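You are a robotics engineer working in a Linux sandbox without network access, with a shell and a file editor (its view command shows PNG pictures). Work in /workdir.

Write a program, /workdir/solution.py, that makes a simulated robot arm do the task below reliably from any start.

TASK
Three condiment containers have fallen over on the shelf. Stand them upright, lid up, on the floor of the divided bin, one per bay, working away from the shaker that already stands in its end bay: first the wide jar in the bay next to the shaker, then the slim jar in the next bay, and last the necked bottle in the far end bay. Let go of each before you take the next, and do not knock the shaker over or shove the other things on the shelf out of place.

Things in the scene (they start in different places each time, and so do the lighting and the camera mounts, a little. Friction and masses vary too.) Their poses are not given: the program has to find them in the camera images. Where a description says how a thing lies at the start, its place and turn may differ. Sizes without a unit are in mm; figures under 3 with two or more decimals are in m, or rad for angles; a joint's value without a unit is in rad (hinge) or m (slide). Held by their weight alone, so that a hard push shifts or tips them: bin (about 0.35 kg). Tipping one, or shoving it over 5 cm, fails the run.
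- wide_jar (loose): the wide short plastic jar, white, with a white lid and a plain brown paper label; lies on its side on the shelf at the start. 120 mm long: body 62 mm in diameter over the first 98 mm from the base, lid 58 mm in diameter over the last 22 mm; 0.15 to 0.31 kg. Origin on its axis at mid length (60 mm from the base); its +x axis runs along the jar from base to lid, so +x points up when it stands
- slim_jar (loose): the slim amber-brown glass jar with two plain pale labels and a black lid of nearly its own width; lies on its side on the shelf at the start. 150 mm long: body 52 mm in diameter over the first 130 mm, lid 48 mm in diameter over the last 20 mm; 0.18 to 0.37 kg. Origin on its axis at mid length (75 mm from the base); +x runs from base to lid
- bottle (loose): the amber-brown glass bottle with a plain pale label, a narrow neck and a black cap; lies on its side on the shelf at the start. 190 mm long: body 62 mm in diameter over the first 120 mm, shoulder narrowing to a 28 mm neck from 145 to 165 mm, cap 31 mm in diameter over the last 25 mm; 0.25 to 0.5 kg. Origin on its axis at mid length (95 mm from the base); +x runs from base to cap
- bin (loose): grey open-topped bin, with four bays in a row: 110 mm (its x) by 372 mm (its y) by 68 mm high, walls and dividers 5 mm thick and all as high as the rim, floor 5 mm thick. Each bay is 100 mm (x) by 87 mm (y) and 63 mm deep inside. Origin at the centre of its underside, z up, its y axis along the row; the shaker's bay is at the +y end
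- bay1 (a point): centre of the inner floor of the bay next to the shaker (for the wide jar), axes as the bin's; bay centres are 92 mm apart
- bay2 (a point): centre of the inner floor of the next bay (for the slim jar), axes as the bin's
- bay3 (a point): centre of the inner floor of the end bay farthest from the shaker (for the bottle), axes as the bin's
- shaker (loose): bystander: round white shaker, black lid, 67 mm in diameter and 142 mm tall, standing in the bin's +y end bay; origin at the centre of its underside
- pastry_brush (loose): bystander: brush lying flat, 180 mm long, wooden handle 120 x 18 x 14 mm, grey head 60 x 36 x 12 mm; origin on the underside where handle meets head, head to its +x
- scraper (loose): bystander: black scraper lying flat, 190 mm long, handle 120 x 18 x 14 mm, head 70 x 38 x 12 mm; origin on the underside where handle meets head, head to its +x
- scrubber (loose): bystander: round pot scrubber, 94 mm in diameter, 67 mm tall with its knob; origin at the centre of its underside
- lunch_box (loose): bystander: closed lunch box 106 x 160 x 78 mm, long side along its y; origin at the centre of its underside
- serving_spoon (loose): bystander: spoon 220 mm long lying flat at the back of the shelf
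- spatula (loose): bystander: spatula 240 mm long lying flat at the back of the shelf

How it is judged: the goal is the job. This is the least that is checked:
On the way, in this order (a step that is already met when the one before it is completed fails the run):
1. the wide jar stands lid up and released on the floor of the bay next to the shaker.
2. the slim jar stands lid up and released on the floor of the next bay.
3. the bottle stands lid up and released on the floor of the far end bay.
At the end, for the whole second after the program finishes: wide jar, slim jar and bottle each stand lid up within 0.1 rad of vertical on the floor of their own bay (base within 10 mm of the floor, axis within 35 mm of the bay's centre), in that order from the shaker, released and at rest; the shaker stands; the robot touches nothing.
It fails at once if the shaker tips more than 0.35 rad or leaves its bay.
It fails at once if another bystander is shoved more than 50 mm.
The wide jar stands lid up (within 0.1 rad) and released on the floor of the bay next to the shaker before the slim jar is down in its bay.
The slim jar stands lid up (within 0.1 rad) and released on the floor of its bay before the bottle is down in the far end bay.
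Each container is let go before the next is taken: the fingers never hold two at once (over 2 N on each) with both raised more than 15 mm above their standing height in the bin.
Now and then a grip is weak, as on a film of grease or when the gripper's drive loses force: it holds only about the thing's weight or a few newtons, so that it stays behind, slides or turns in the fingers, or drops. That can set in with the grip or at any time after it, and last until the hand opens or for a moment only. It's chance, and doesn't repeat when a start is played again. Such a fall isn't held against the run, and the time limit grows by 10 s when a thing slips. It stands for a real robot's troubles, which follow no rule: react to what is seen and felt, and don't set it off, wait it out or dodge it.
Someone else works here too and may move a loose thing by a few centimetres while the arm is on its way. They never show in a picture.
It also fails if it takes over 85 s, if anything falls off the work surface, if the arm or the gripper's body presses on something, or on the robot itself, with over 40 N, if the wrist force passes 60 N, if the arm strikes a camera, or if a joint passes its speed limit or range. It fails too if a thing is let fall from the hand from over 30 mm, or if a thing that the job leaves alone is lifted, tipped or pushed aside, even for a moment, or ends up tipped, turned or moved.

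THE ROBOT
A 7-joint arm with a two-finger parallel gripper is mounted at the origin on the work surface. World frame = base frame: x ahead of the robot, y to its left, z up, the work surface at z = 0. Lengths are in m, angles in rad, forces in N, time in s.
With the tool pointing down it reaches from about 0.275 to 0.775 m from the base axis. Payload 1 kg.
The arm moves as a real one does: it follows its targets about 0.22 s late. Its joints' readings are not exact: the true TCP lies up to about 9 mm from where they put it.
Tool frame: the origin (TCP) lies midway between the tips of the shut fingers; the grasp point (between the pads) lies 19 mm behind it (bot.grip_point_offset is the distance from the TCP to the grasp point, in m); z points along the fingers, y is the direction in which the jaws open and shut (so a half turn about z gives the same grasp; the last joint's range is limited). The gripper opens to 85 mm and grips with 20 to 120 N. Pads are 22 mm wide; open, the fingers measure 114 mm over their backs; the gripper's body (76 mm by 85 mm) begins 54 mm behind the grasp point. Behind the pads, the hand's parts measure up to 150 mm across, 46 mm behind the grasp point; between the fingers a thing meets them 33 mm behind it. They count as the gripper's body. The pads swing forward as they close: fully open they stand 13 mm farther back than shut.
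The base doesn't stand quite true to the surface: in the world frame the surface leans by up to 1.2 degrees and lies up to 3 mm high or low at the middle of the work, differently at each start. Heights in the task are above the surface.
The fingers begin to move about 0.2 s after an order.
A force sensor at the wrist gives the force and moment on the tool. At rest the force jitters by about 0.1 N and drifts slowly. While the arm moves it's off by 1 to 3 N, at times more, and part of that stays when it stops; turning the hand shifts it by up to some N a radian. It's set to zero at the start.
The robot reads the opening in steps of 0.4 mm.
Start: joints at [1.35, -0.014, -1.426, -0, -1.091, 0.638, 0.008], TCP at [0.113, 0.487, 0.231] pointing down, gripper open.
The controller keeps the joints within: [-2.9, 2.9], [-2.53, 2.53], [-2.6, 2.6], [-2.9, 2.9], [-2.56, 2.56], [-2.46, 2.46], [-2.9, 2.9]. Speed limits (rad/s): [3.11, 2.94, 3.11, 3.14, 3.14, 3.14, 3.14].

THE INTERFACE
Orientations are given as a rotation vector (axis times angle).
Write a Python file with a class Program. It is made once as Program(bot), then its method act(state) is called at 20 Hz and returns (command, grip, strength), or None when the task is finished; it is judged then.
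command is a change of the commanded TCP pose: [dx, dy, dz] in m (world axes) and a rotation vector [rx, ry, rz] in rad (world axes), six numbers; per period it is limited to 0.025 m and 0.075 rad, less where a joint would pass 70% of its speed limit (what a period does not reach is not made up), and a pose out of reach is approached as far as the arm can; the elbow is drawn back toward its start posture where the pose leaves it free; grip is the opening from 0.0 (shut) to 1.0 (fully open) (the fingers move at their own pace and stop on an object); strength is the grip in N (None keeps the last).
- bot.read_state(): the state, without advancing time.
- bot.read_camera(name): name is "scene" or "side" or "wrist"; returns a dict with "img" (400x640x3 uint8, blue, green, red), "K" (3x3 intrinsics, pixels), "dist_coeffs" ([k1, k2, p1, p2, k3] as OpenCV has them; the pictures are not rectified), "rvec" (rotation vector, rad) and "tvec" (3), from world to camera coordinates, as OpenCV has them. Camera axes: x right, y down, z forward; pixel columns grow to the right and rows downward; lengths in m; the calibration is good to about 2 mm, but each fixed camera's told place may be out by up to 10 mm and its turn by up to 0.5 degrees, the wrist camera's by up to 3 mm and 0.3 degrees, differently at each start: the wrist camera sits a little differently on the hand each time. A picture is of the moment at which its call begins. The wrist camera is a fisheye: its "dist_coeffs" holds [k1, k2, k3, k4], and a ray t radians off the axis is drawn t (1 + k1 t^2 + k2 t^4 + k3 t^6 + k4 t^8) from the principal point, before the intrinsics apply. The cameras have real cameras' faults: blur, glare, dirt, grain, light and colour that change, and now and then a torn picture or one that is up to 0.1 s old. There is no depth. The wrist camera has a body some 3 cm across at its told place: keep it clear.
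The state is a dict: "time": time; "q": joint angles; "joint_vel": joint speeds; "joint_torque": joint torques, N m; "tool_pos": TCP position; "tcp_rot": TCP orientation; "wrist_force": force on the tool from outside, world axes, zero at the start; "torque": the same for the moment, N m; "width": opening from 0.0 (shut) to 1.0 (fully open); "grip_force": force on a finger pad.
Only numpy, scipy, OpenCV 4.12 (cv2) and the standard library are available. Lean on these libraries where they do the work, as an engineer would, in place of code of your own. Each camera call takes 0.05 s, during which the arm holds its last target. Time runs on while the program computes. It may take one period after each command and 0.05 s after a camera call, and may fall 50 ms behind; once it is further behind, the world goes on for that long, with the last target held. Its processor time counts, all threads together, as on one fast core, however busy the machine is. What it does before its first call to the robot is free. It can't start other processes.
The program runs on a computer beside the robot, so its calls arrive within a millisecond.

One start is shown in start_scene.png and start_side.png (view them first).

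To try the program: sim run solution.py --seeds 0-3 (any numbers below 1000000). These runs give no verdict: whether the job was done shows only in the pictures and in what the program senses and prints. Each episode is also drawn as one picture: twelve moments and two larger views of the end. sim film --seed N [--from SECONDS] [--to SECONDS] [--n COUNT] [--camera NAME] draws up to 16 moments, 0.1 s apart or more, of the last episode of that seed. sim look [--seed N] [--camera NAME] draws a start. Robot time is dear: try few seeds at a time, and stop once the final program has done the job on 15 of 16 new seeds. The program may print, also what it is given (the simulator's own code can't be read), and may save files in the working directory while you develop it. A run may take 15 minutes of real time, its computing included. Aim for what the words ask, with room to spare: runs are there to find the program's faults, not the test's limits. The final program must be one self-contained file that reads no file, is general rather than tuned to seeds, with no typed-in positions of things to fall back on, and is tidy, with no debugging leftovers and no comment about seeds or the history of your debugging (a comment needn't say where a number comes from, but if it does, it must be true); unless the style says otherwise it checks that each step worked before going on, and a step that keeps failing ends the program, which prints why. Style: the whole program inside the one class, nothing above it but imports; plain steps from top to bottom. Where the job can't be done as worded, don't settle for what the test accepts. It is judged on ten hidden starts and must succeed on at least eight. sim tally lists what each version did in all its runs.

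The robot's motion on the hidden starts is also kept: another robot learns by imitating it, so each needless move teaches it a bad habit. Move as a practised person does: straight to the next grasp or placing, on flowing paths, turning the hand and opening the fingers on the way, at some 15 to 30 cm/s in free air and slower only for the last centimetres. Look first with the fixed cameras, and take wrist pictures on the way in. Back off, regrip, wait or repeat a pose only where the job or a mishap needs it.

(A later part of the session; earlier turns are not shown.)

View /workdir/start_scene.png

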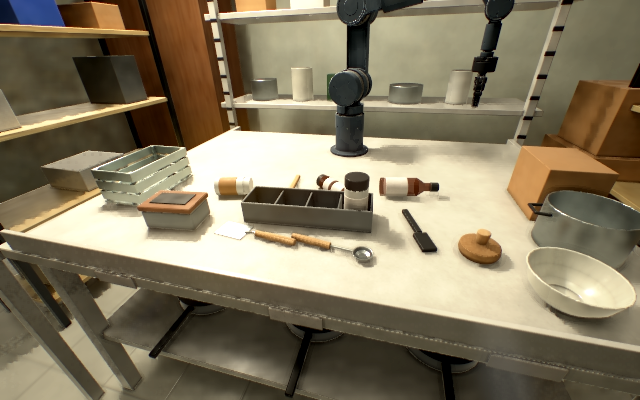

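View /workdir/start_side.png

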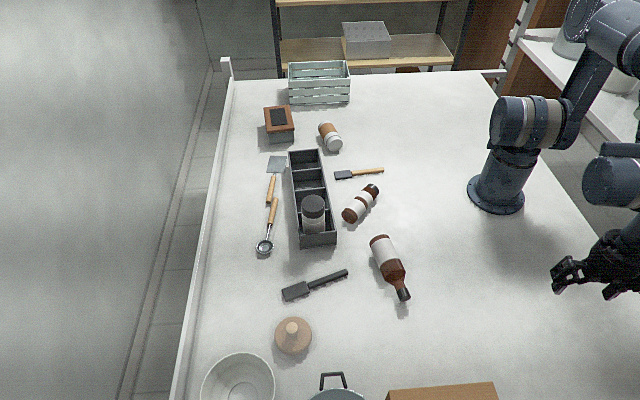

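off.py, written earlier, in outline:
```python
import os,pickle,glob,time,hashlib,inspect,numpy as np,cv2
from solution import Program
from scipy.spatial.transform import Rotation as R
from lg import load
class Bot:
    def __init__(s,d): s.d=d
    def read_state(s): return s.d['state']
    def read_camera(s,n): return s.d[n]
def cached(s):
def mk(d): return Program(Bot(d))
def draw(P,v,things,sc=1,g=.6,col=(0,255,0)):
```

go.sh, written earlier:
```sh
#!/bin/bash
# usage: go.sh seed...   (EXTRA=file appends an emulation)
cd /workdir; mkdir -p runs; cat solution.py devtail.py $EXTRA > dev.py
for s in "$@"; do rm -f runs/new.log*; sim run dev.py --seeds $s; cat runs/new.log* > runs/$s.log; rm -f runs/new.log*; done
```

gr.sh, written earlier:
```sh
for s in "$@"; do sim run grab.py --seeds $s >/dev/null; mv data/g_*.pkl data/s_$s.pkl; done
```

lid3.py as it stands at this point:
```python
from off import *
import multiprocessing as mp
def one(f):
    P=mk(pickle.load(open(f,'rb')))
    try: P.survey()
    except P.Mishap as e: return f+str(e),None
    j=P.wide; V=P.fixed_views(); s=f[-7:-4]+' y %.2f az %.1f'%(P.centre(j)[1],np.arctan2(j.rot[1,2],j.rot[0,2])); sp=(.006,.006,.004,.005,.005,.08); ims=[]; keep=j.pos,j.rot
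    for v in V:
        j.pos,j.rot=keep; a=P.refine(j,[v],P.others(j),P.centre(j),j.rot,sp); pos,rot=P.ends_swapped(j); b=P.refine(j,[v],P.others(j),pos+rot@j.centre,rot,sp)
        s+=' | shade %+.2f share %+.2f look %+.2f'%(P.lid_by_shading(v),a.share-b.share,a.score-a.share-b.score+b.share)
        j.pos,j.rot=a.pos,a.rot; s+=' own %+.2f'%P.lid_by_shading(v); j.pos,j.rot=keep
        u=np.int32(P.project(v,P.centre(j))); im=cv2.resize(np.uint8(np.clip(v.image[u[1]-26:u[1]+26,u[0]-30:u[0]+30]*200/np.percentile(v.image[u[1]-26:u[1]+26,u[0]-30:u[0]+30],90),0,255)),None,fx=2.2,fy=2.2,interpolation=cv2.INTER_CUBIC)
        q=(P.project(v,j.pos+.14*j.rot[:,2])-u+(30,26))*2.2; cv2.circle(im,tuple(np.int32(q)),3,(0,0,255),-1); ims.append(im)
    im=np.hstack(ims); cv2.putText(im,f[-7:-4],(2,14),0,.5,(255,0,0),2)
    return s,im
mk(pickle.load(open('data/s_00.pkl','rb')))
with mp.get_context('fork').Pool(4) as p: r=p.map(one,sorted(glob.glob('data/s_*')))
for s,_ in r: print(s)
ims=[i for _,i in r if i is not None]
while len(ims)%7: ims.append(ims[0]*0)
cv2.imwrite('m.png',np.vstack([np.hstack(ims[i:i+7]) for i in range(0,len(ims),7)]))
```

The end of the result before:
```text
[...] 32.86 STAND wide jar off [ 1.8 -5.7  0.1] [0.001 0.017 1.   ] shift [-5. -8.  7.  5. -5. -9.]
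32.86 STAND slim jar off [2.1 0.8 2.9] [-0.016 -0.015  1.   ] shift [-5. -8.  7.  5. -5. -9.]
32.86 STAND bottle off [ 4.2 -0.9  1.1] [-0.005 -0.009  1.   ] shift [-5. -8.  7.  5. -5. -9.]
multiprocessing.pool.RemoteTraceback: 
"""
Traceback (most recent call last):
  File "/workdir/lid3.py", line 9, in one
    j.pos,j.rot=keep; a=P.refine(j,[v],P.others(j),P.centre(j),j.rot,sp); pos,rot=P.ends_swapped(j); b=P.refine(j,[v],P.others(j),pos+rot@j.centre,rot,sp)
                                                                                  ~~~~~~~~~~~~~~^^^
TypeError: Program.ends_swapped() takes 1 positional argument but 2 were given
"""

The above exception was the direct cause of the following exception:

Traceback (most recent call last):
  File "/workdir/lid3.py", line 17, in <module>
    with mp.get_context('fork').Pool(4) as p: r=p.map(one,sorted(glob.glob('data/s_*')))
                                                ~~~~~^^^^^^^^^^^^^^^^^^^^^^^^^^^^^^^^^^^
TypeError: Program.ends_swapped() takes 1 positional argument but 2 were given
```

```bash
cd /workdir && export OMP_NUM_THREADS=1 OPENBLAS_NUM_THREADS=1 && python - <<'E'
from off import *
T,pics,E=load('207')
for p in pics[:8]:
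    if p['cam']!='wrist' and p['fits']:
        best={}
        print(p['state']['time'],[(f[0][:4],f[1][:2].round(2).tolist(),round(float(f[3]),2),round(float(f[4]),2)) for f in p['fits'] if f[0] in('wide jar','bottle','scrubber')])
E
sed -i 's/P.ends_swapped(j)/P.ends_swapped()/' lid3.py; python lid3.py | awk '{print $1,$5}' | tr '\n' ' '
```

```text
0.05 [('scru', [0.68, 0.35], 0.4, 0.98), ('scru', [0.42, -0.3], 0.46, 1.0), ('bott', [0.8, 0.32], 0.32, 0.95), ('bott', [0.81, 0.38], 0.25, 0.86), ('bott', [0.3, 0.09], 0.31, 0.87), ('bott', [0.54, 0.39], 0.32, 0.87), ('bott', [0.53, 0.21], 0.83, 1.41), ('wide', [0.68, 0.33], 0.24, 0.95), ('wide', [0.71, 0.41], 0.27, 0.88), ('wide', [0.73, 0.38], 0.28, 0.84), ('wide', [0.72, 0.42], 0.3, 0.9), ('wide', [0.65, 0.39], 0.24, 0.84), ('wide', [0.67, 0.33], 0.29, 0.85), ('wide', [0.74, 0.37], 0.31, 0.9), ('wide', [0.71, 0.34], 0.3, 0.87), ('wide', [0.7, 0.33], 0.2, 0.83), ('wide', [0.72, 0.39], 0.27, 1.06), ('wide', [0.73, 0.4], 0.18, 0.92), ('wide', [0.69, 0.39], 0.25, 0.99), ('wide', [0.72, 0.31], 0.25, 0.99), ('wide', [0.68, 0.33], 0.24, 0.95), ('wide', [0.72, 0.39], 0.27, 0.81), ('wide', [0.72, 0.41], 0.22, 0.8), ('wide', [0.74, 0.37], 0.29, 0.64), ('wide', [0.71, 0.39], 0.28, 0.78), ('wide', [0.68, 0.32], 0.23, 0.91)]
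1.1917 [('scru', [0.68, 0.35], 0.38, 0.99), ('scru', [0.42, -0.3], 0.5, 1.05), ('bott', [0.8, 0.39], 0.26, 0.89), ('bott', [0.81, 0.35], 0.36, 0.96), ('bott', [0.79, 0.3], 0.3, 0.9), ('bott', [0.3, 0.08], 0.28, 0.87), ('bott', [0.47, -0.01], 0.21, 0.8), ('wide', [0.68, 0.32], 0.21, 0.84), ('wide', [0.71, 0.41], 0.25, 0.86), ('wide', [0.74, 0.38], 0.26, 0.82), ('bott', [0.8, 0.4], 0.24, 0.87), ('bott', [0.8, 0.32], 0.37, 0.97), ('bott', [0.55, 0.39], 0.29, 0.82), ('bott', [0.77, 0.46], 0.29, 0.84), ('bott', [0.5, 0.21], 0.46, 0.98), ('bott', [0.52, 0.22], 0.88, 1.66), ('bott', [0.46, 0.36], 0.2, 0.94), ('bott', [0.45, 0.25], 0.26, 0.9), ('bott', [0.53, 0.21], 0.84, 1.51), ('bott', [0.44, 0.37], 0.21, 0.66), ('bott', [0.53, 0.21], 0.78, 1.47), ('bott', [0.53, 0.21], 0.85, 1.52), ('bott', [0.53, 0.21], 0.85, 1.52), ('wide', [0.71, 0.41], 0.28, 0.92), ('wide', [0.67, 0.33], 0.31, 0.94), ('wide', [0.73, 0.38], 0.35, 0.95), ('wide', [0.65, 0.39], 0.26, 0.84), ('wide', [0.7, 0.42], 0.34, 0.8), ('wide', [0.71, 0.39], 0.31, 1.05), ('wide', [0.69, 0.32], 0.24, 0.92), ('wide', [0.74, 0.4], 0.24, 0.98), ('wide', [0.7, 0.33], 0.2, 0.98), ('wide', [0.71, 0.3], 0.25, 0.98), ('wide', [0.68, 0.33], 0.21, 0.9), ('wide', [0.72, 0.41], 0.26, 0.79), ('wide', [0.71, 0.4], 0.28, 0.78), ('wide', [0.74, 0.38], 0.31, 0.81), ('wide', [0.71, 0.39], 0.22, 0.71), ('wide', [0.68, 0.32], 0.23, 0.89)]
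2.45 [('scru', [0.68, 0.35], 0.57, 1.19), ('scru', [0.43, -0.3], 0.31, 0.86), ('scru', [0.43, -0.28], 0.61, 1.11), ('bott', [0.49, -0.37], 0.34, 1.0), ('bott', [0.38, -0.38], 0.34, 1.03), ('bott', [0.53, -0.34], 0.3, 0.93), ('wide', [0.48, -0.26], 0.7, 1.4), ('wide', [0.41, -0.3], 0.51, 1.2), ('wide', [0.48, -0.27], 0.42, 0.95), ('wide', [0.38, -0.26], 0.25, 0.8), ('wide', [0.48, -0.24], 0.52, 1.05), ('bott', [0.53, 0.21], 0.78, 1.34), ('bott', [0.54, -0.46], 0.21, 0.73), ('bott', [0.6, -0.47], 0.4, 0.82), ('bott', [0.6, -0.16], 0.32, 0.71), ('bott', [0.66, 0.32], 0.27, 0.62), ('bott', [0.52, 0.21], 0.88, 1.68), ('bott', [0.53, 0.21], 0.85, 1.51), ('bott', [0.53, 0.21], 0.85, 1.51), ('bott', [0.53, 0.21], 0.85, 1.51), ('bott', [0.53, 0.21], 0.85, 1.51), ('wide', [0.48, -0.26], 0.71, 0.65), ('wide', [0.41, -0.29], 0.53, 0.48)]
_00 0.8 _01 0.8 _02 1.6 _03 -2.1 _04 -1.3 _05 2.1 _06 -2.9 _07 -2.5 _08 2.0 _09 1.2 _10 2.5 _11 -1.7 _12 -2.8 _13 -1.9 _14 1.3 _15 -1.5 _16 -2.2 _17 2.3 _18 -1.9 _19 2.6 _20 2.0 202 -1.8 205 -2.4 207 -2.7 _21 -2.4 _22 1.2 _23 2.6 _24 2.7 _25 -1.4 _26 2.4 _27 1.6 _28 -1.5 _29 -2.4 300 2.7 301 -2.8 302 -1.2 303 1.9 304 0.7 305 -3.0 306 -1.2 307 -1.5 308 2.7 309 -2.0 310 -3.1 311 3.1 312 2.5 313 1.9 314 -2.3 315 -1.9 316 -1.4 317 1.3 318 -2.4 319 -1.1
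```

```bash
cd /workdir && wc -l solution.py && sed -n 1,620p solution.py
```

```bash
cd /workdir && sed -n 620,1200p solution.py
```

```bash
cd /workdir && cat sv.py haze.py lid3.py ends.py go.sh gr.sh; sim tally | tail -40
```

```text
1169 solution.py
from types import SimpleNamespace

import cv2
import numpy as np
from scipy.ndimage import gaussian_filter1d, median_filter
from scipy.spatial.transform import Rotation


class Program:
    """Stands three fallen containers in the bays of the bin.

    A container is taken across its body with the hand leaning toward its lid, so that a quarter turn about the
    jaws stands it up with the hand still above the bin. The jaws stay level throughout, so a hand pose is
    (x, y, z, heading, lean). Things are found by matching models of their shapes to the pictures; a container's
    model has its origin on the base and z toward the lid. Steps are generators that yield one command per period.
    """

    class Mishap(Exception):
        """A step did not work."""

    class Thing(SimpleNamespace):
        """A thing's shape, looks and latest pose. Equal to itself only."""
        __eq__ = object.__eq__

    UP = np.array([0., 0., 1.])
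    LYING = Rotation.from_rotvec((0, np.pi / 2, 0)).as_matrix()
    PERIOD, SPEED, TURN_SPEED = .05, .27, 1.4
    FULL_OPENING, EMPTY_GAP, STRENGTH = .085, .024, 45.
    BAY_Y, FLOOR = (.046, -.046, -.138), .005  # in the bin's frame
    WRIST_CAMERA = (.0795, .013, -.1424)  # in the tool frame

    # The arm: each joint's offset from the one before, its axis and its range.
    LINKS = np.array([(0, 0, 0), (0, 0, .289), (0, 0, .292), (0, .0078, 0), (0, 0, .4312), (0, 0, .1314),
                      (0, -.0117, .3124)])
    AXES = np.array([(0, 0, 1), (0, 1, 0), (0, -1, 0), (0, 0, 1), (0, -1, 0), (0, 1, 0), (0, 0, 1)])
    RANGES = np.array([2.9, 2.53, 2.6, 2.9, 2.56, 2.46, 2.9])

    # A "look" is (log brightness, redness) relative to the shelf.
    TO_LOOK = np.array([[.25, .45, .3], [-1.7, 0, 1.7]])
    SHELF, WHITE, PAPER, AMBER = (0, 0), (-.05, 0), (-.4, 1.1), (-1., .9)
    BLACK, GREY, RIM, HOLLOW = (-1.1, 0), (-.7, -.05), (-.4, -.05), (-1., -.05)
    PROBES = 128  # points in a template
    ON_SHELF = (.01, .01, .004, .005, .005, .15)  # how far a fit may shift and turn a thing that rests on the shelf

    # ------------------------------------------------------------------ the job

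    def __init__(self, bot):
        self.bot = bot
        self.rng = np.random.default_rng(0)
        self.make_things()
        self.state = bot.read_state()
        self.home = np.array(self.state["q"])
        self.pose = self.measured_pose()  # as last commanded
        self.opening = self.FULL_OPENING
        self.way_out = np.zeros(3)  # the straight stretch with which the next move must begin
        self.camera_shift = {"side": np.zeros(3), "scene": np.zeros(3), "wrist": np.zeros(3)}
        self.things, self.bin_share, self.shelf_level = [], {}, 0.
        self.steps = self.job()

    def act(self, state):
        self.state = state
        return next(self.steps, None)

    def job(self):
        try:
            self.survey()
            for thing in self.containers:
                yield from self.stand_in_bay(thing)
            yield from self.withdraw()
            views = self.fixed_views()
            for thing in self.containers:
                if not (self.seen_standing(thing, views, True) or self.seen_standing(thing, self.fixed_views(), True)):
                    raise self.Mishap(f"the {thing.name} is no longer seen standing in its bay")
            print("All three stand in their bays.")
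        except self.Mishap as reason:
            print(f"Stopped: {reason}.")

    def stand_in_bay(self, thing):
        """Pick a container up and stand it in its bay. After a mishap, find it again and start over."""
        for _ in range(5):
            try:
                grasp = yield from self.reach_for(thing)
                held = yield from self.grip(thing)
                yield from self.carry(thing, held, grasp)
                set_down = True
            except self.Mishap as reason:
                print(f"At {self.state['time']:.1f} s: {reason}.")
                set_down = False
            views = yield from self.let_go(thing)
            if self.seen_standing(thing, views, set_down) or self.seen_standing(thing, self.fixed_views(), set_down):
                return
            yield from self.find_again(thing)
            if self.in_bay(thing, thing.pos, thing.rot):
                return
        raise self.Mishap(f"the {thing.name} could not be stood in its bay in five tries")

    def survey(self):
        """Find everything with the fixed cameras: first what is plain to see, then the rest with a harder look."""
        everything = self.lunch_box, self.bin, self.scrubber, *self.containers[::-1], self.brush, self.scraper
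        for _ in range(3):
            views, self.things = self.fixed_views(), []
            for harder in (False, True):
                for thing in everything:
                    if thing not in self.things and self.find_at_start(thing, views, harder):
                        self.erase(thing, views)
                        self.things.append(thing)
            missing = [thing.name for thing in (self.bin, *self.containers) if thing not in self.things]
            if not missing:
                return self.find_lid(views)
        raise self.Mishap(f"the {missing[0]} is not to be seen")

    def reach_for(self, thing):
        """Move the open hand around a container, following it with the wrist camera."""
        grasp = self.choose_grasp(thing)
        move = self.plan_move(grasp.pose, grasp.way_in)
        thing.sightings, pictures, next_picture = [], 0, 0.
        while not move.done:
            to_go = np.linalg.norm(self.measured_pose()[:3] - move.goal[:3])
            if move.time > move.left_at:
                self.opening = grasp.opening
            if self.state["time"] >= next_picture and .04 < to_go < .22 and (self.in_wrist_view(thing) or move.waited):
                next_picture = self.state["time"] + (.24 if self.settled(thing) else .14)
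                view = self.take_picture("wrist")
                self.track(thing, view)
                near = [other for other in self.others(thing) if self.distance(other, move.goal[:3]) < .1]
                if near:
                    self.track(near[pictures % len(near)], view)
                pictures += 1
                move.goal = self.grasp_pose(thing, grasp, move.goal[3])
                if self.plan_outdated(thing, grasp, move):
                    still_out = min(1, np.linalg.norm(self.pose - move.goal) / np.linalg.norm(grasp.way_in))
                    self.way_out = grasp.way_in * (1 - still_out) * (move.time > move.gate)
                    grasp = self.choose_grasp(thing)
                    move = self.plan_move(grasp.pose, grasp.way_in)
            yield self.advance(move, self.settled(thing) and grasp.room > -.002)
            if move.waited > 2:
                self.way_out = np.zeros(3)
                raise self.Mishap(f"the wrist camera sees no way to the {thing.name}")
            if self.push(move) > 12:
                self.way_out = grasp.way_in
                yield self.step_to(self.measured_pose())
                raise self.Mishap(f"the hand met something on its way to the {thing.name}")
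        self.way_out = grasp.way_in
        grasp.centre = self.centre(thing)
        yield from self.wait(lambda: self.behind() < .007, .6)
        if self.behind() > .009:
            raise self.Mishap(f"the hand did not get to the {thing.name}")
        return grasp

    def grip(self, thing):
        """Close the fingers. Returns the container's pose in the hand."""
        self.opening = 0.
        yield self.step_to(self.pose)
        for view in self.fixed_views():
            self.register(view)
        yield from self.wait(lambda: self.state["grip_force"] > .6 * self.STRENGTH, .8)
        if abs(self.gap() - 2 * thing.radius) > .008:
            raise self.Mishap(f"the fingers closed to {1000 * self.gap():.0f} mm on the {thing.name}")
        if self.state["grip_force"] < .3 * self.STRENGTH:
            raise self.Mishap(f"the grip on the {thing.name} is weak")
        view = self.take_picture("wrist")
        seen = self.locate(thing, [view], thing, (.006, .006, .006, .02, .02, .05), 0)
        if seen.share > .5:
            thing.pos, thing.rot = seen.pos, seen.rot
        if thing is self.wide and abs(thing.rot[2, 2]) < .5 and self.lid_by_edges([view]) < -.08:
            thing.pos, thing.rot = self.ends_swapped()
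            raise self.Mishap("the wide jar lies the other way round")
        self.way_out = .035 * self.UP
        return self.remember_hold(thing, view)

    def carry(self, thing, held, grasp):
        """Take the container to the floor of its bay, or back to the shelf if it needs a new grip."""
        back, outcome = False, None
        for tries in range(8):
            goal = self.place_pose(thing, held, grasp.place_heading)
            back = back or tries > 4 or self.room(goal, self.gap(), self.others(thing)) < (.003 if tries else -.005)
            if back:
                outcome = yield from self.lower(thing, held, self.shelf_pose(thing, held, grasp), False)
            else:
                outcome = yield from self.lower(thing, held, goal, True, outcome != "is not seen over its bay")
            if outcome == "down":
                self.put_in_hand(thing, held, self.state)
                if back:
                    raise self.Mishap(f"the {thing.name} is back on the shelf for a new grip")
                return
            print(f"At {self.state['time']:.1f} s: the {thing.name} {outcome}.")
            self.way_out = .02 * self.UP * (outcome == "met the rim")
            if self.way_out.any():
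                yield from self.withdraw()
            before, held = held, (yield from self.find_in_hand(thing, held))
            poor = np.linalg.norm(held.base - before.base) > .008 or self.state["grip_force"] < .3 * self.STRENGTH
            near_pick = np.linalg.norm(self.pose - grasp.pose) < .5 * np.linalg.norm(self.pose - goal)
            back = back or poor and near_pick
        raise self.Mishap(f"the {thing.name} keeps slipping")

    def lower(self, thing, held, goal, into_bay, insist=False):
        """Move the held container to a goal and set it down by feel. Returns what came of that.

        On the way to a bay the wrist camera watches for slips and the fixed cameras line the container up.
        With insist, it does not go in before at least one of them has done so."""
        move = self.plan_move(goal, (.09 if into_bay else .02) * self.UP, thing, held)
        fixes, gap, force = {"side": [], "scene": []}, self.gap(), self.state["grip_force"]
        doubts, pictures, next_picture = 0, 0, self.state["time"] + .45
        while not move.done and self.push(move) < 6.5:
            to_go = self.measured_pose() - move.goal
            nearly_down = move.time > move.gate and to_go[2] < .05
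            if into_bay and self.state["time"] >= next_picture and (move.time <= move.gate or to_go[2] > .08):
                near = not doubts and np.linalg.norm(to_go[:2]) < .2 and abs(to_go[4]) < .8
                view = self.take_picture(("scene", "side", "scene", "side", "wrist")[pictures % 5] if near else "wrist")
                pictures += near
                if view.camera == "wrist":
                    doubts = 0 if self.still_held(held, view) else doubts + 1
                else:
                    self.line_up(thing, held, view, fixes)
                    move.goal = self.place_pose(thing, held, goal[3])
                next_picture = view.time + (.09 if doubts else .19 if near else .29)
            loosened = into_bay and not nearly_down and self.state["grip_force"] < .3 * force - .5
            if doubts > 1 or loosened or abs(self.gap() - gap) > .004:
                yield self.stop_sinking()
                return "down" if nearly_down else "slipped"
            lined_up = self.cameras_lined_up(fixes)
            if insist and not lined_up and move.waited > 1.6 and move.time <= move.gate:
                return "is not seen over its bay"
            ready = not into_bay or lined_up == 2 or move.waited > .9 and (lined_up or not insist)
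            yield self.advance(move, ready and not doubts)

        for _ in range(20):
            if self.push(move) > 3.5 or abs(self.gap() - gap) > .004:
                break
            yield self.step_to(self.pose - (0, 0, .001, 0, 0))
        yield self.stop_sinking()
        return "met the rim" if into_bay and self.pose[2] > move.goal[2] + .02 else "down"

    def let_go(self, thing):
        """Open the fingers, and use that time for a look with the fixed cameras. Returns their views."""
        if self.opening == 0:
            self.opening = min(self.FULL_OPENING, 2 * thing.radius + .022)
            self.way_out = -.06 * self.rotation(self.pose)[:, 2] * (self.gap() > self.EMPTY_GAP)
        yield self.step_to(self.pose)
        views = self.fixed_views()
        for view in views:
            self.register(view)
        for other in (self.lunch_box, *self.containers[self.containers.index(thing) + 1:]):
            self.locate_again(other, views)
        yield from self.wait(lambda: self.gap() > self.opening - .012, 1.2)
        return views

    def withdraw(self, rise=0.):
        """Move straight out, and then up by a rise."""
        out = self.pose + np.r_[1.2 * self.way_out, 0, 0]
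        move = self.timed_move(np.r_[np.linspace(self.pose, out, 12), np.linspace(out, out + (0, 0, rise, 0, 0), 12)])
        while not move.done:
            yield self.advance(move, True)
        self.way_out = np.zeros(3)
        yield from self.wait(lambda: self.behind() < .01, .5)

    def seen_standing(self, thing, views, set_down):
        """Whether a container last known over its bay is seen standing there. One that fell needs a clearer sight."""
        bay = self.bay(thing)
        if np.linalg.norm((thing.pos - bay)[:2]) > .05:
            return False
        trial = self.Thing(**vars(thing))
        trial.pos, trial.rot = bay + np.clip(thing.pos - bay, -.015, .015) * (1, 1, 0), np.eye(3)
        share, _ = self.fit(trial, views, self.others(thing), (.008, .008, .004, .1, .1, .001))
        look = np.mean([self.match(trial, view, self.centre(trial)[None], trial.rot[None]) for view in views])
        if share + look < (.38 if set_down else .5) or not self.in_bay(thing, trial.pos, trial.rot):
            return False
        thing.pos, thing.rot = trial.pos, trial.rot
        return True

    def in_bay(self, thing, pos, rot):
        offset = pos - self.bay(thing)
        return rot[2, 2] > np.cos(.15) and np.hypot(*offset[:2]) < .035 and abs(offset[2]) < .015

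    def bay(self, thing):
        return self.bin.pos + self.bin.rot @ (0, self.BAY_Y[self.containers.index(thing)], self.FLOOR)

    def others(self, thing):
        return [other for other in self.things if other is not thing]

    # ------------------------------------------------------------------ after a mishap

< truncated lines 284-369 >
    def merit(self, thing, result):
        """How well a pose fits, unless it is the place of another container."""
        centre = result.pos + result.rot @ thing.centre
        taken = any(self.distance(other, centre) < 0 for other in self.containers if other is not thing)
        return result.share + result.score - 2 * taken

    # ------------------------------------------------------------------ choosing grasps and paths

    def choose_grasp(self, thing):
        """The grasp with the best mix of room, joint margin and little turning, both at the pick and at the bay.

        A flipped grasp has the wrist camera on the side of the base, where it sees more, so it is preferred."""
        axis = thing.rot[:, 2]
        standing = bool(axis[2] > .97)
        azimuths = np.arange(12) * np.pi / 6 if standing else [np.arctan2(axis[1], axis[0])]
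        grasps = [SimpleNamespace(slant=slant, flipped=flipped, height=height, standing=standing, azimuth=azimuth)
                  for azimuth in azimuths for flipped in (False, True)
                  for slant in ((.6, .75) if standing else (.45, .55, .65, .75)) for height in thing.grip_heights]
        picks = np.array([self.grasp_pose(thing, g, g.azimuth + np.pi * g.flipped) for g in grasps])
        picks[:, 3] = self.within_wrist_range(picks)
        openings = np.minimum(self.FULL_OPENING, 2 * thing.radius + np.array([.028, .016]))
        rooms = np.array([self.grasp_room(thing, opening, picks) for opening in openings])
        narrow = (rooms[0] < .008) & (rooms[1] > rooms[0] + .002)
        room = np.where(narrow, rooms[1], rooms[0])
        q_pick = self.joints_for(picks)
        cost = self.cramp(room) + self.strain(q_pick) + .3 * narrow + .5 * np.abs(q_pick - self.state["q"]).max(1)
        cost += [1.5 * abs(g.slant - .6) + 10 * abs(g.height - thing.grip_heights[0]) - 2 * g.flipped for g in grasps]

        row = np.arctan2(self.bin.rot[1, 1], self.bin.rot[0, 1])
        swings = np.array([-.3, 0, .3, .6])
        places = np.array([[self.place_pose(thing, self.planned_hold(g), row - np.pi * g.flipped - swing)
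                            for swing in swings] for g in grasps])
        q_place = self.joints_for(places.reshape(-1, 5)).reshape(len(grasps), -1, 7)
        place_cost = self.cramp(self.room(places, openings[0], self.others(thing))) + self.strain(q_place)
        place_cost += .5 * np.abs(q_place - q_pick[:, None]).max(2) + .6 * np.abs(swings - .15)
        best = (cost + place_cost.min(1)).argmin()
        grasp = grasps[best]
        grasp.pose, grasp.room, grasp.opening = picks[best], room[best], openings[int(narrow[best])]
        if grasp.room < -.02:
            raise self.Mishap(f"there is no room to grip the {thing.name}")
        grasp.way_in = -.075 * self.rotation(grasp.pose)[:, 2]
        grasp.place_heading = places[best, place_cost[best].argmin(), 3]
        return grasp

    def plan_outdated(self, thing, grasp, move):
        """Whether the goal has moved too far, too late or too near something for the move to be bent toward it."""
        change = np.abs(move.goal - move.path[-1])
        too_late = move.time > move.gate and np.abs(self.lag(move)[:3]).max() > .012
        cramped = self.grasp_room(thing, grasp.opening, move.goal) < min(grasp.room - .003, .004)
        return change[:3].max() > .06 or change[3] > .6 or too_late or cramped

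    def planned_hold(self, grasp):
        """The container's base and axis in the tool frame if a grasp goes as planned."""
        angle = np.pi - grasp.slant if grasp.flipped else grasp.slant
        axis = np.array([np.cos(angle), 0, -np.sin(angle)])
        return SimpleNamespace(axis=axis, base=-self.bot.grip_point_offset * self.UP - grasp.height * axis)

    def grasp_pose(self, thing, grasp, near_heading):
        axis, held = thing.rot[:, 2], self.planned_hold(grasp)
        heading = near_heading
        if not grasp.standing:
            azimuth = np.arctan2(axis[1], axis[0]) + np.pi * grasp.flipped
            heading += (azimuth - heading + np.pi) % (2 * np.pi) - np.pi
        elevation = np.arctan2(axis[2], axis[:2] @ (np.cos(heading), np.sin(heading))) + np.pi / 2
        return self.pose_for(held, grasp.height, thing.pos + grasp.height * axis, heading,
                             elevation % (2 * np.pi) - np.pi / 2)

    def place_pose(self, thing, held, heading):
        return self.pose_for(held, .02, self.bay(thing) + .02 * self.UP, heading, np.pi / 2)

    def pose_for(self, held, height, point, heading, elevation):
        """The hand pose that gives a held axis an elevation and brings its point at some height to a world point."""
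        angle = np.pi / 2 - np.arctan2(held.axis[0], -held.axis[2])
        pose = np.r_[point, heading, angle - elevation]
        pose[:3] -= self.rotation(pose) @ (held.base + height * held.axis)
        return pose

    def within_wrist_range(self, poses):
        """The poses' headings, give or take a full turn, that leave the last joint nearest its middle."""
        bearing = np.arctan2(poses[..., 1], poses[..., 0])
        return bearing + (poses[..., 3] - bearing + np.pi) % (2 * np.pi) - np.pi

    def grasp_room(self, thing, opening, poses):
        """The open hand's room at grasp poses and on the way in to them."""
        back = self.rotation(poses)[..., 2] @ np.eye(3, 5)
        return self.room(np.array([poses - d * back for d in (0, .03, .06)]), opening, self.others(thing)).min(0)

    def room(self, poses, opening, things, load=np.empty((0, 4))):
        """Least distance from the hand and its load to the things and to the clutter at the shelf's ends."""
        spheres = np.r_[self.hand_spheres(opening), load]
        points = spheres[:, :3] @ np.swapaxes(self.rotation(poses), -1, -2) + poses[..., None, :3]
        gaps = np.minimum(np.maximum(.54 - np.abs(points[..., 1]), points[..., 2] - .15),
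                          points[..., 2] - self.shelf_level + .012)
        for thing in things:
            near = ((points - self.centre(thing)) ** 2).sum(-1) < (thing.reach + .1) ** 2
            gaps[near] = np.minimum(gaps[near], self.distance(thing, points[near]))
        return (gaps - spheres[:, 3]).min(-1)

    def cramp(self, room):
        """Cost of having little room."""
        return (np.maximum(.014 - room, 0) / .007) ** 2

    def strain(self, q):
        """Cost of joints near their limits or of a nearly straight elbow."""
        margin = np.minimum((self.RANGES - np.abs(q)).min(-1), -q[..., 2] - .15)
        return (np.maximum(.3 - margin, 0) / .12) ** 2

    def plan_move(self, goal, way_in, thing=None, held=None):
        """A move straight out, along the shortest arc with room that keeps off the base, and straight in."""
        load, opening = np.empty((0, 4)), self.FULL_OPENING
        if held:
            heights = np.linspace(.008, thing.length - .008, 8)
            radii, opening = np.interp(heights, *thing.profile) - .008, 2 * thing.radius
            rim = [np.cross(held.axis, (0, 1, 0)), (0, 1, 0), np.cross((0, 1, 0), held.axis), (0, -1, 0)]
            load = np.array([(*(held.base + h * held.axis + r * np.array(side)), .009)
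                             for h, r in zip(heights, radii) for side in rim])
        out, above = self.pose + np.r_[self.way_out, 0, 0], goal + np.r_[way_in, 0, 0]
        u = np.linspace(0, 1, 31)[:, None]
        turned = np.clip(u / (.9 if held else .8), 0, 1)
        angles = out[3:] + (above[3:] - out[3:]) * (turned + turned ** 2 * (3 - 2 * turned)) / 2
        span = above[:3] - out[:3]
        scale = min(1, np.linalg.norm(span) / .15 + np.abs(above - out)[3:].max())
        arcs = []
        for rise in (0, .03, .06, .1, .15):
            for swerve in (0, -.07, .07, .15):
                bump = np.array([swerve, 0, rise])
                first = out[:3] + .2 * span + scale * .5 * self.way_out + bump
                second = above[:3] - .15 * span + scale * (.4 if held else .7) * way_in + bump
                line = ((1 - u) ** 3 * out[:3] + 3 * u * (1 - u) ** 2 * first + 3 * u ** 2 * (1 - u) * second
                        + u ** 3 * above[:3])
                arcs.append(np.c_[line, angles])
        arcs = np.array(arcs)
        probes = arcs[:, 3:-2:2]
        wanted = .014 + .022 * np.sin(np.pi * u[3:-2:2, 0])
        cost = (np.maximum(wanted - self.room(probes, opening, self.others(thing), load), 0) ** 2).max(1) / .008 ** 2
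        cost += self.strain(self.joints_for(probes[:, 1::3].reshape(-1, 5))).reshape(len(arcs), -1).max(1)
        cost += (np.maximum(.4 - np.linalg.norm(probes[..., :2], axis=2), 0) ** 2).max(1) / .05 ** 2
        cost += np.linalg.norm(np.diff(arcs[..., :3], axis=1), axis=2).sum(1) / .04
        return self.timed_move(np.r_[np.linspace(self.pose, out, 8)[:-1], arcs[cost.argmin()],
                                     np.linspace(above, goal, 16)[1:]], .065 if held else .2, 7, 37)

    def timed_move(self, poses, entry_speed=SPEED, left=0, gate=0):
        """Time a line of poses. It leaves its start at one index and waits, if it must, at the gate index."""
        steps = np.diff(poses, axis=0)
        lengths = np.linalg.norm(steps[:, :3], axis=1)
        gone = np.cumsum(lengths)
        speed = np.min([np.full(len(gone), self.SPEED), .1 + 4 * gone, .028 + 2 * (gone[-1] - gone),
                        entry_speed + 4 * np.maximum(gone[gate] - gone, 0)], 0)
        durations = np.maximum(lengths / speed, np.hypot(*steps[:, 3:].T) / self.TURN_SPEED) + 1e-6
        times = np.r_[0, np.cumsum(durations)] + .15
        clock = np.arange(0, times[-1] + .15, self.PERIOD)
        path = gaussian_filter1d(np.array([np.interp(clock, times, c) for c in poses.T]).T, 1.7, axis=0, mode="nearest")
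        path[0], path[-1] = poses[0], poses[-1]
        return SimpleNamespace(clock=clock, path=path, goal=poses[-1], offset=np.zeros(5), time=0., done=False,
                               left_at=times[left], gate=times[gate], waited=0., last=None, forces=[])

    # ------------------------------------------------------------------ moving

    def advance(self, move, may_enter):
        """The next command of a move, bent toward its latest goal. It passes the gate only if it may enter."""
        now = self.bot.read_state()["time"]
        elapsed = np.clip(now - (move.last or now), self.PERIOD, 2 * self.PERIOD)
        move.last = now
        lag = self.lag(move)
        most = elapsed * np.array([.08, .08, .08, .5, .5])
        move.offset += np.clip(.5 * lag, -most, most)
        aligned = np.abs(lag[:3]).max() < .008 and np.abs(lag[3:]).max() < .08
        if move.time <= move.gate < move.time + elapsed and not (may_enter and aligned):
            move.waited += elapsed
            move.time = move.gate
        else:
            move.time += elapsed
        blend = np.clip((move.time - move.left_at) / max(.7 * (move.gate - move.left_at), .01), 0, 1)
        target = np.array([np.interp(move.time, move.clock, c) for c in move.path.T]) + blend * move.offset
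        wanted = target - self.pose
        command = self.step_to(target)
        short = np.linalg.norm(target - self.pose) / (np.linalg.norm(wanted) + 1e-9)
        move.done = move.time >= move.clock[-1] and short < .01
        move.time -= elapsed * short
        return command

    def lag(self, move):
        """How far a move has yet to be bent to end at its latest goal."""
        return move.goal - move.path[-1] - move.offset

    def step_to(self, target):
        """A command toward a pose, kept within what the controller carries out in one period."""
        def twist(pose):
            turn = Rotation.from_matrix(self.rotation(pose) @ self.rotation(self.pose).T).as_rotvec()
            return np.r_[pose[:3] - self.pose[:3], turn]

        step = twist(target)
        q_now, q_next = self.solve_joints(np.array([self.pose, target]), np.tile(self.state["q"], (2, 1)), 3, 0.)
        excess = max(1, np.linalg.norm(step[:3]) / .024, np.linalg.norm(step[3:]) / .073,
                     np.abs(q_next - q_now).max() / .09)
        target = self.pose + (target - self.pose) / excess
        step, self.pose = twist(target), target
        return step, self.opening / self.FULL_OPENING, self.STRENGTH

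    def stop_sinking(self):
        """A command that takes back the descent that the lagging arm has yet to make."""
        return self.step_to(self.pose + (0, 0, max(0, self.measured_pose()[2] + .0005 - self.pose[2]), 0, 0))

    def wait(self, condition, seconds):
        deadline = self.state["time"] + seconds
        while not condition() and self.state["time"] < deadline:
            yield self.step_to(self.pose)

    def push(self, move):
        """Force on the hand past the gate, beyond what it felt a moment ago and what slowing down explains."""
        move.forces.append(np.array(self.state["wrist_force"]))
        if len(move.forces) < 10 or move.time < move.gate:
            return 0.
        slowing = 4 * (move.time < move.gate + .4)
        return np.linalg.norm(move.forces[-1] - np.median(move.forces[-12:-3], 0)) - slowing

    def behind(self):
        """Distance from the hand to where it was told to be."""
        return np.linalg.norm(self.measured_pose()[:3] - self.pose[:3])

    def gap(self):
        return self.FULL_OPENING * self.state["width"]

    def measured_pose(self):
        rot = Rotation.from_rotvec(self.state["tcp_rot"]).as_matrix()
        heading = np.arctan2(rot[0, 1], -rot[1, 1])
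        middle = self.state["q"][0] - self.state["q"][6]
        heading = middle + (heading - middle + np.pi) % (2 * np.pi) - np.pi
        return np.r_[self.state["tool_pos"], heading, np.arctan2(-rot[2, 0], -rot[2, 2])]

    def rotation(self, poses):
        c, s, cl, sl = np.cos(poses[..., 3]), np.sin(poses[..., 3]), np.cos(poses[..., 4]), np.sin(poses[..., 4])
        return np.stack([c * cl, s, -c * sl, s * cl, -c, -s * sl, -sl, 0 * c, -cl], -1).reshape(*poses.shape[:-1], 3, 3)

    def kinematics(self, q):
        """Joint positions (the last is the TCP), hand rotations and Jacobians for rows of joint angles."""
        turns = Rotation.from_rotvec((q[..., None] * self.AXES).reshape(-1, 3)).as_matrix().reshape(-1, 7, 3, 3)
        rot, origins, axes = np.tile(np.eye(3), (len(q), 1, 1)), [0], []
        for i in range(7):
            origins.append(origins[-1] + rot @ self.LINKS[i])
            axes.append(rot @ self.AXES[i])
            rot = rot @ turns[:, i]
        axes, origins = np.stack(axes, 1), np.stack(origins[1:], 1)
        jacobian = np.concatenate([np.cross(axes, origins[:, -1:] - origins), axes], 2).transpose(0, 2, 1)
        return origins, rot * (-1, -1, 1), jacobian

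    def joints_for(self, poses):
        """The joint angles the controller would settle on for each pose."""
        q = np.tile(self.home, (len(poses), 1))
        q[:, 0] = np.arctan2(poses[:, 1], poses[:, 0])
        q[:, 6] = q[:, 0] - poses[:, 3]
        return self.solve_joints(poses, q, 8, .5)
```

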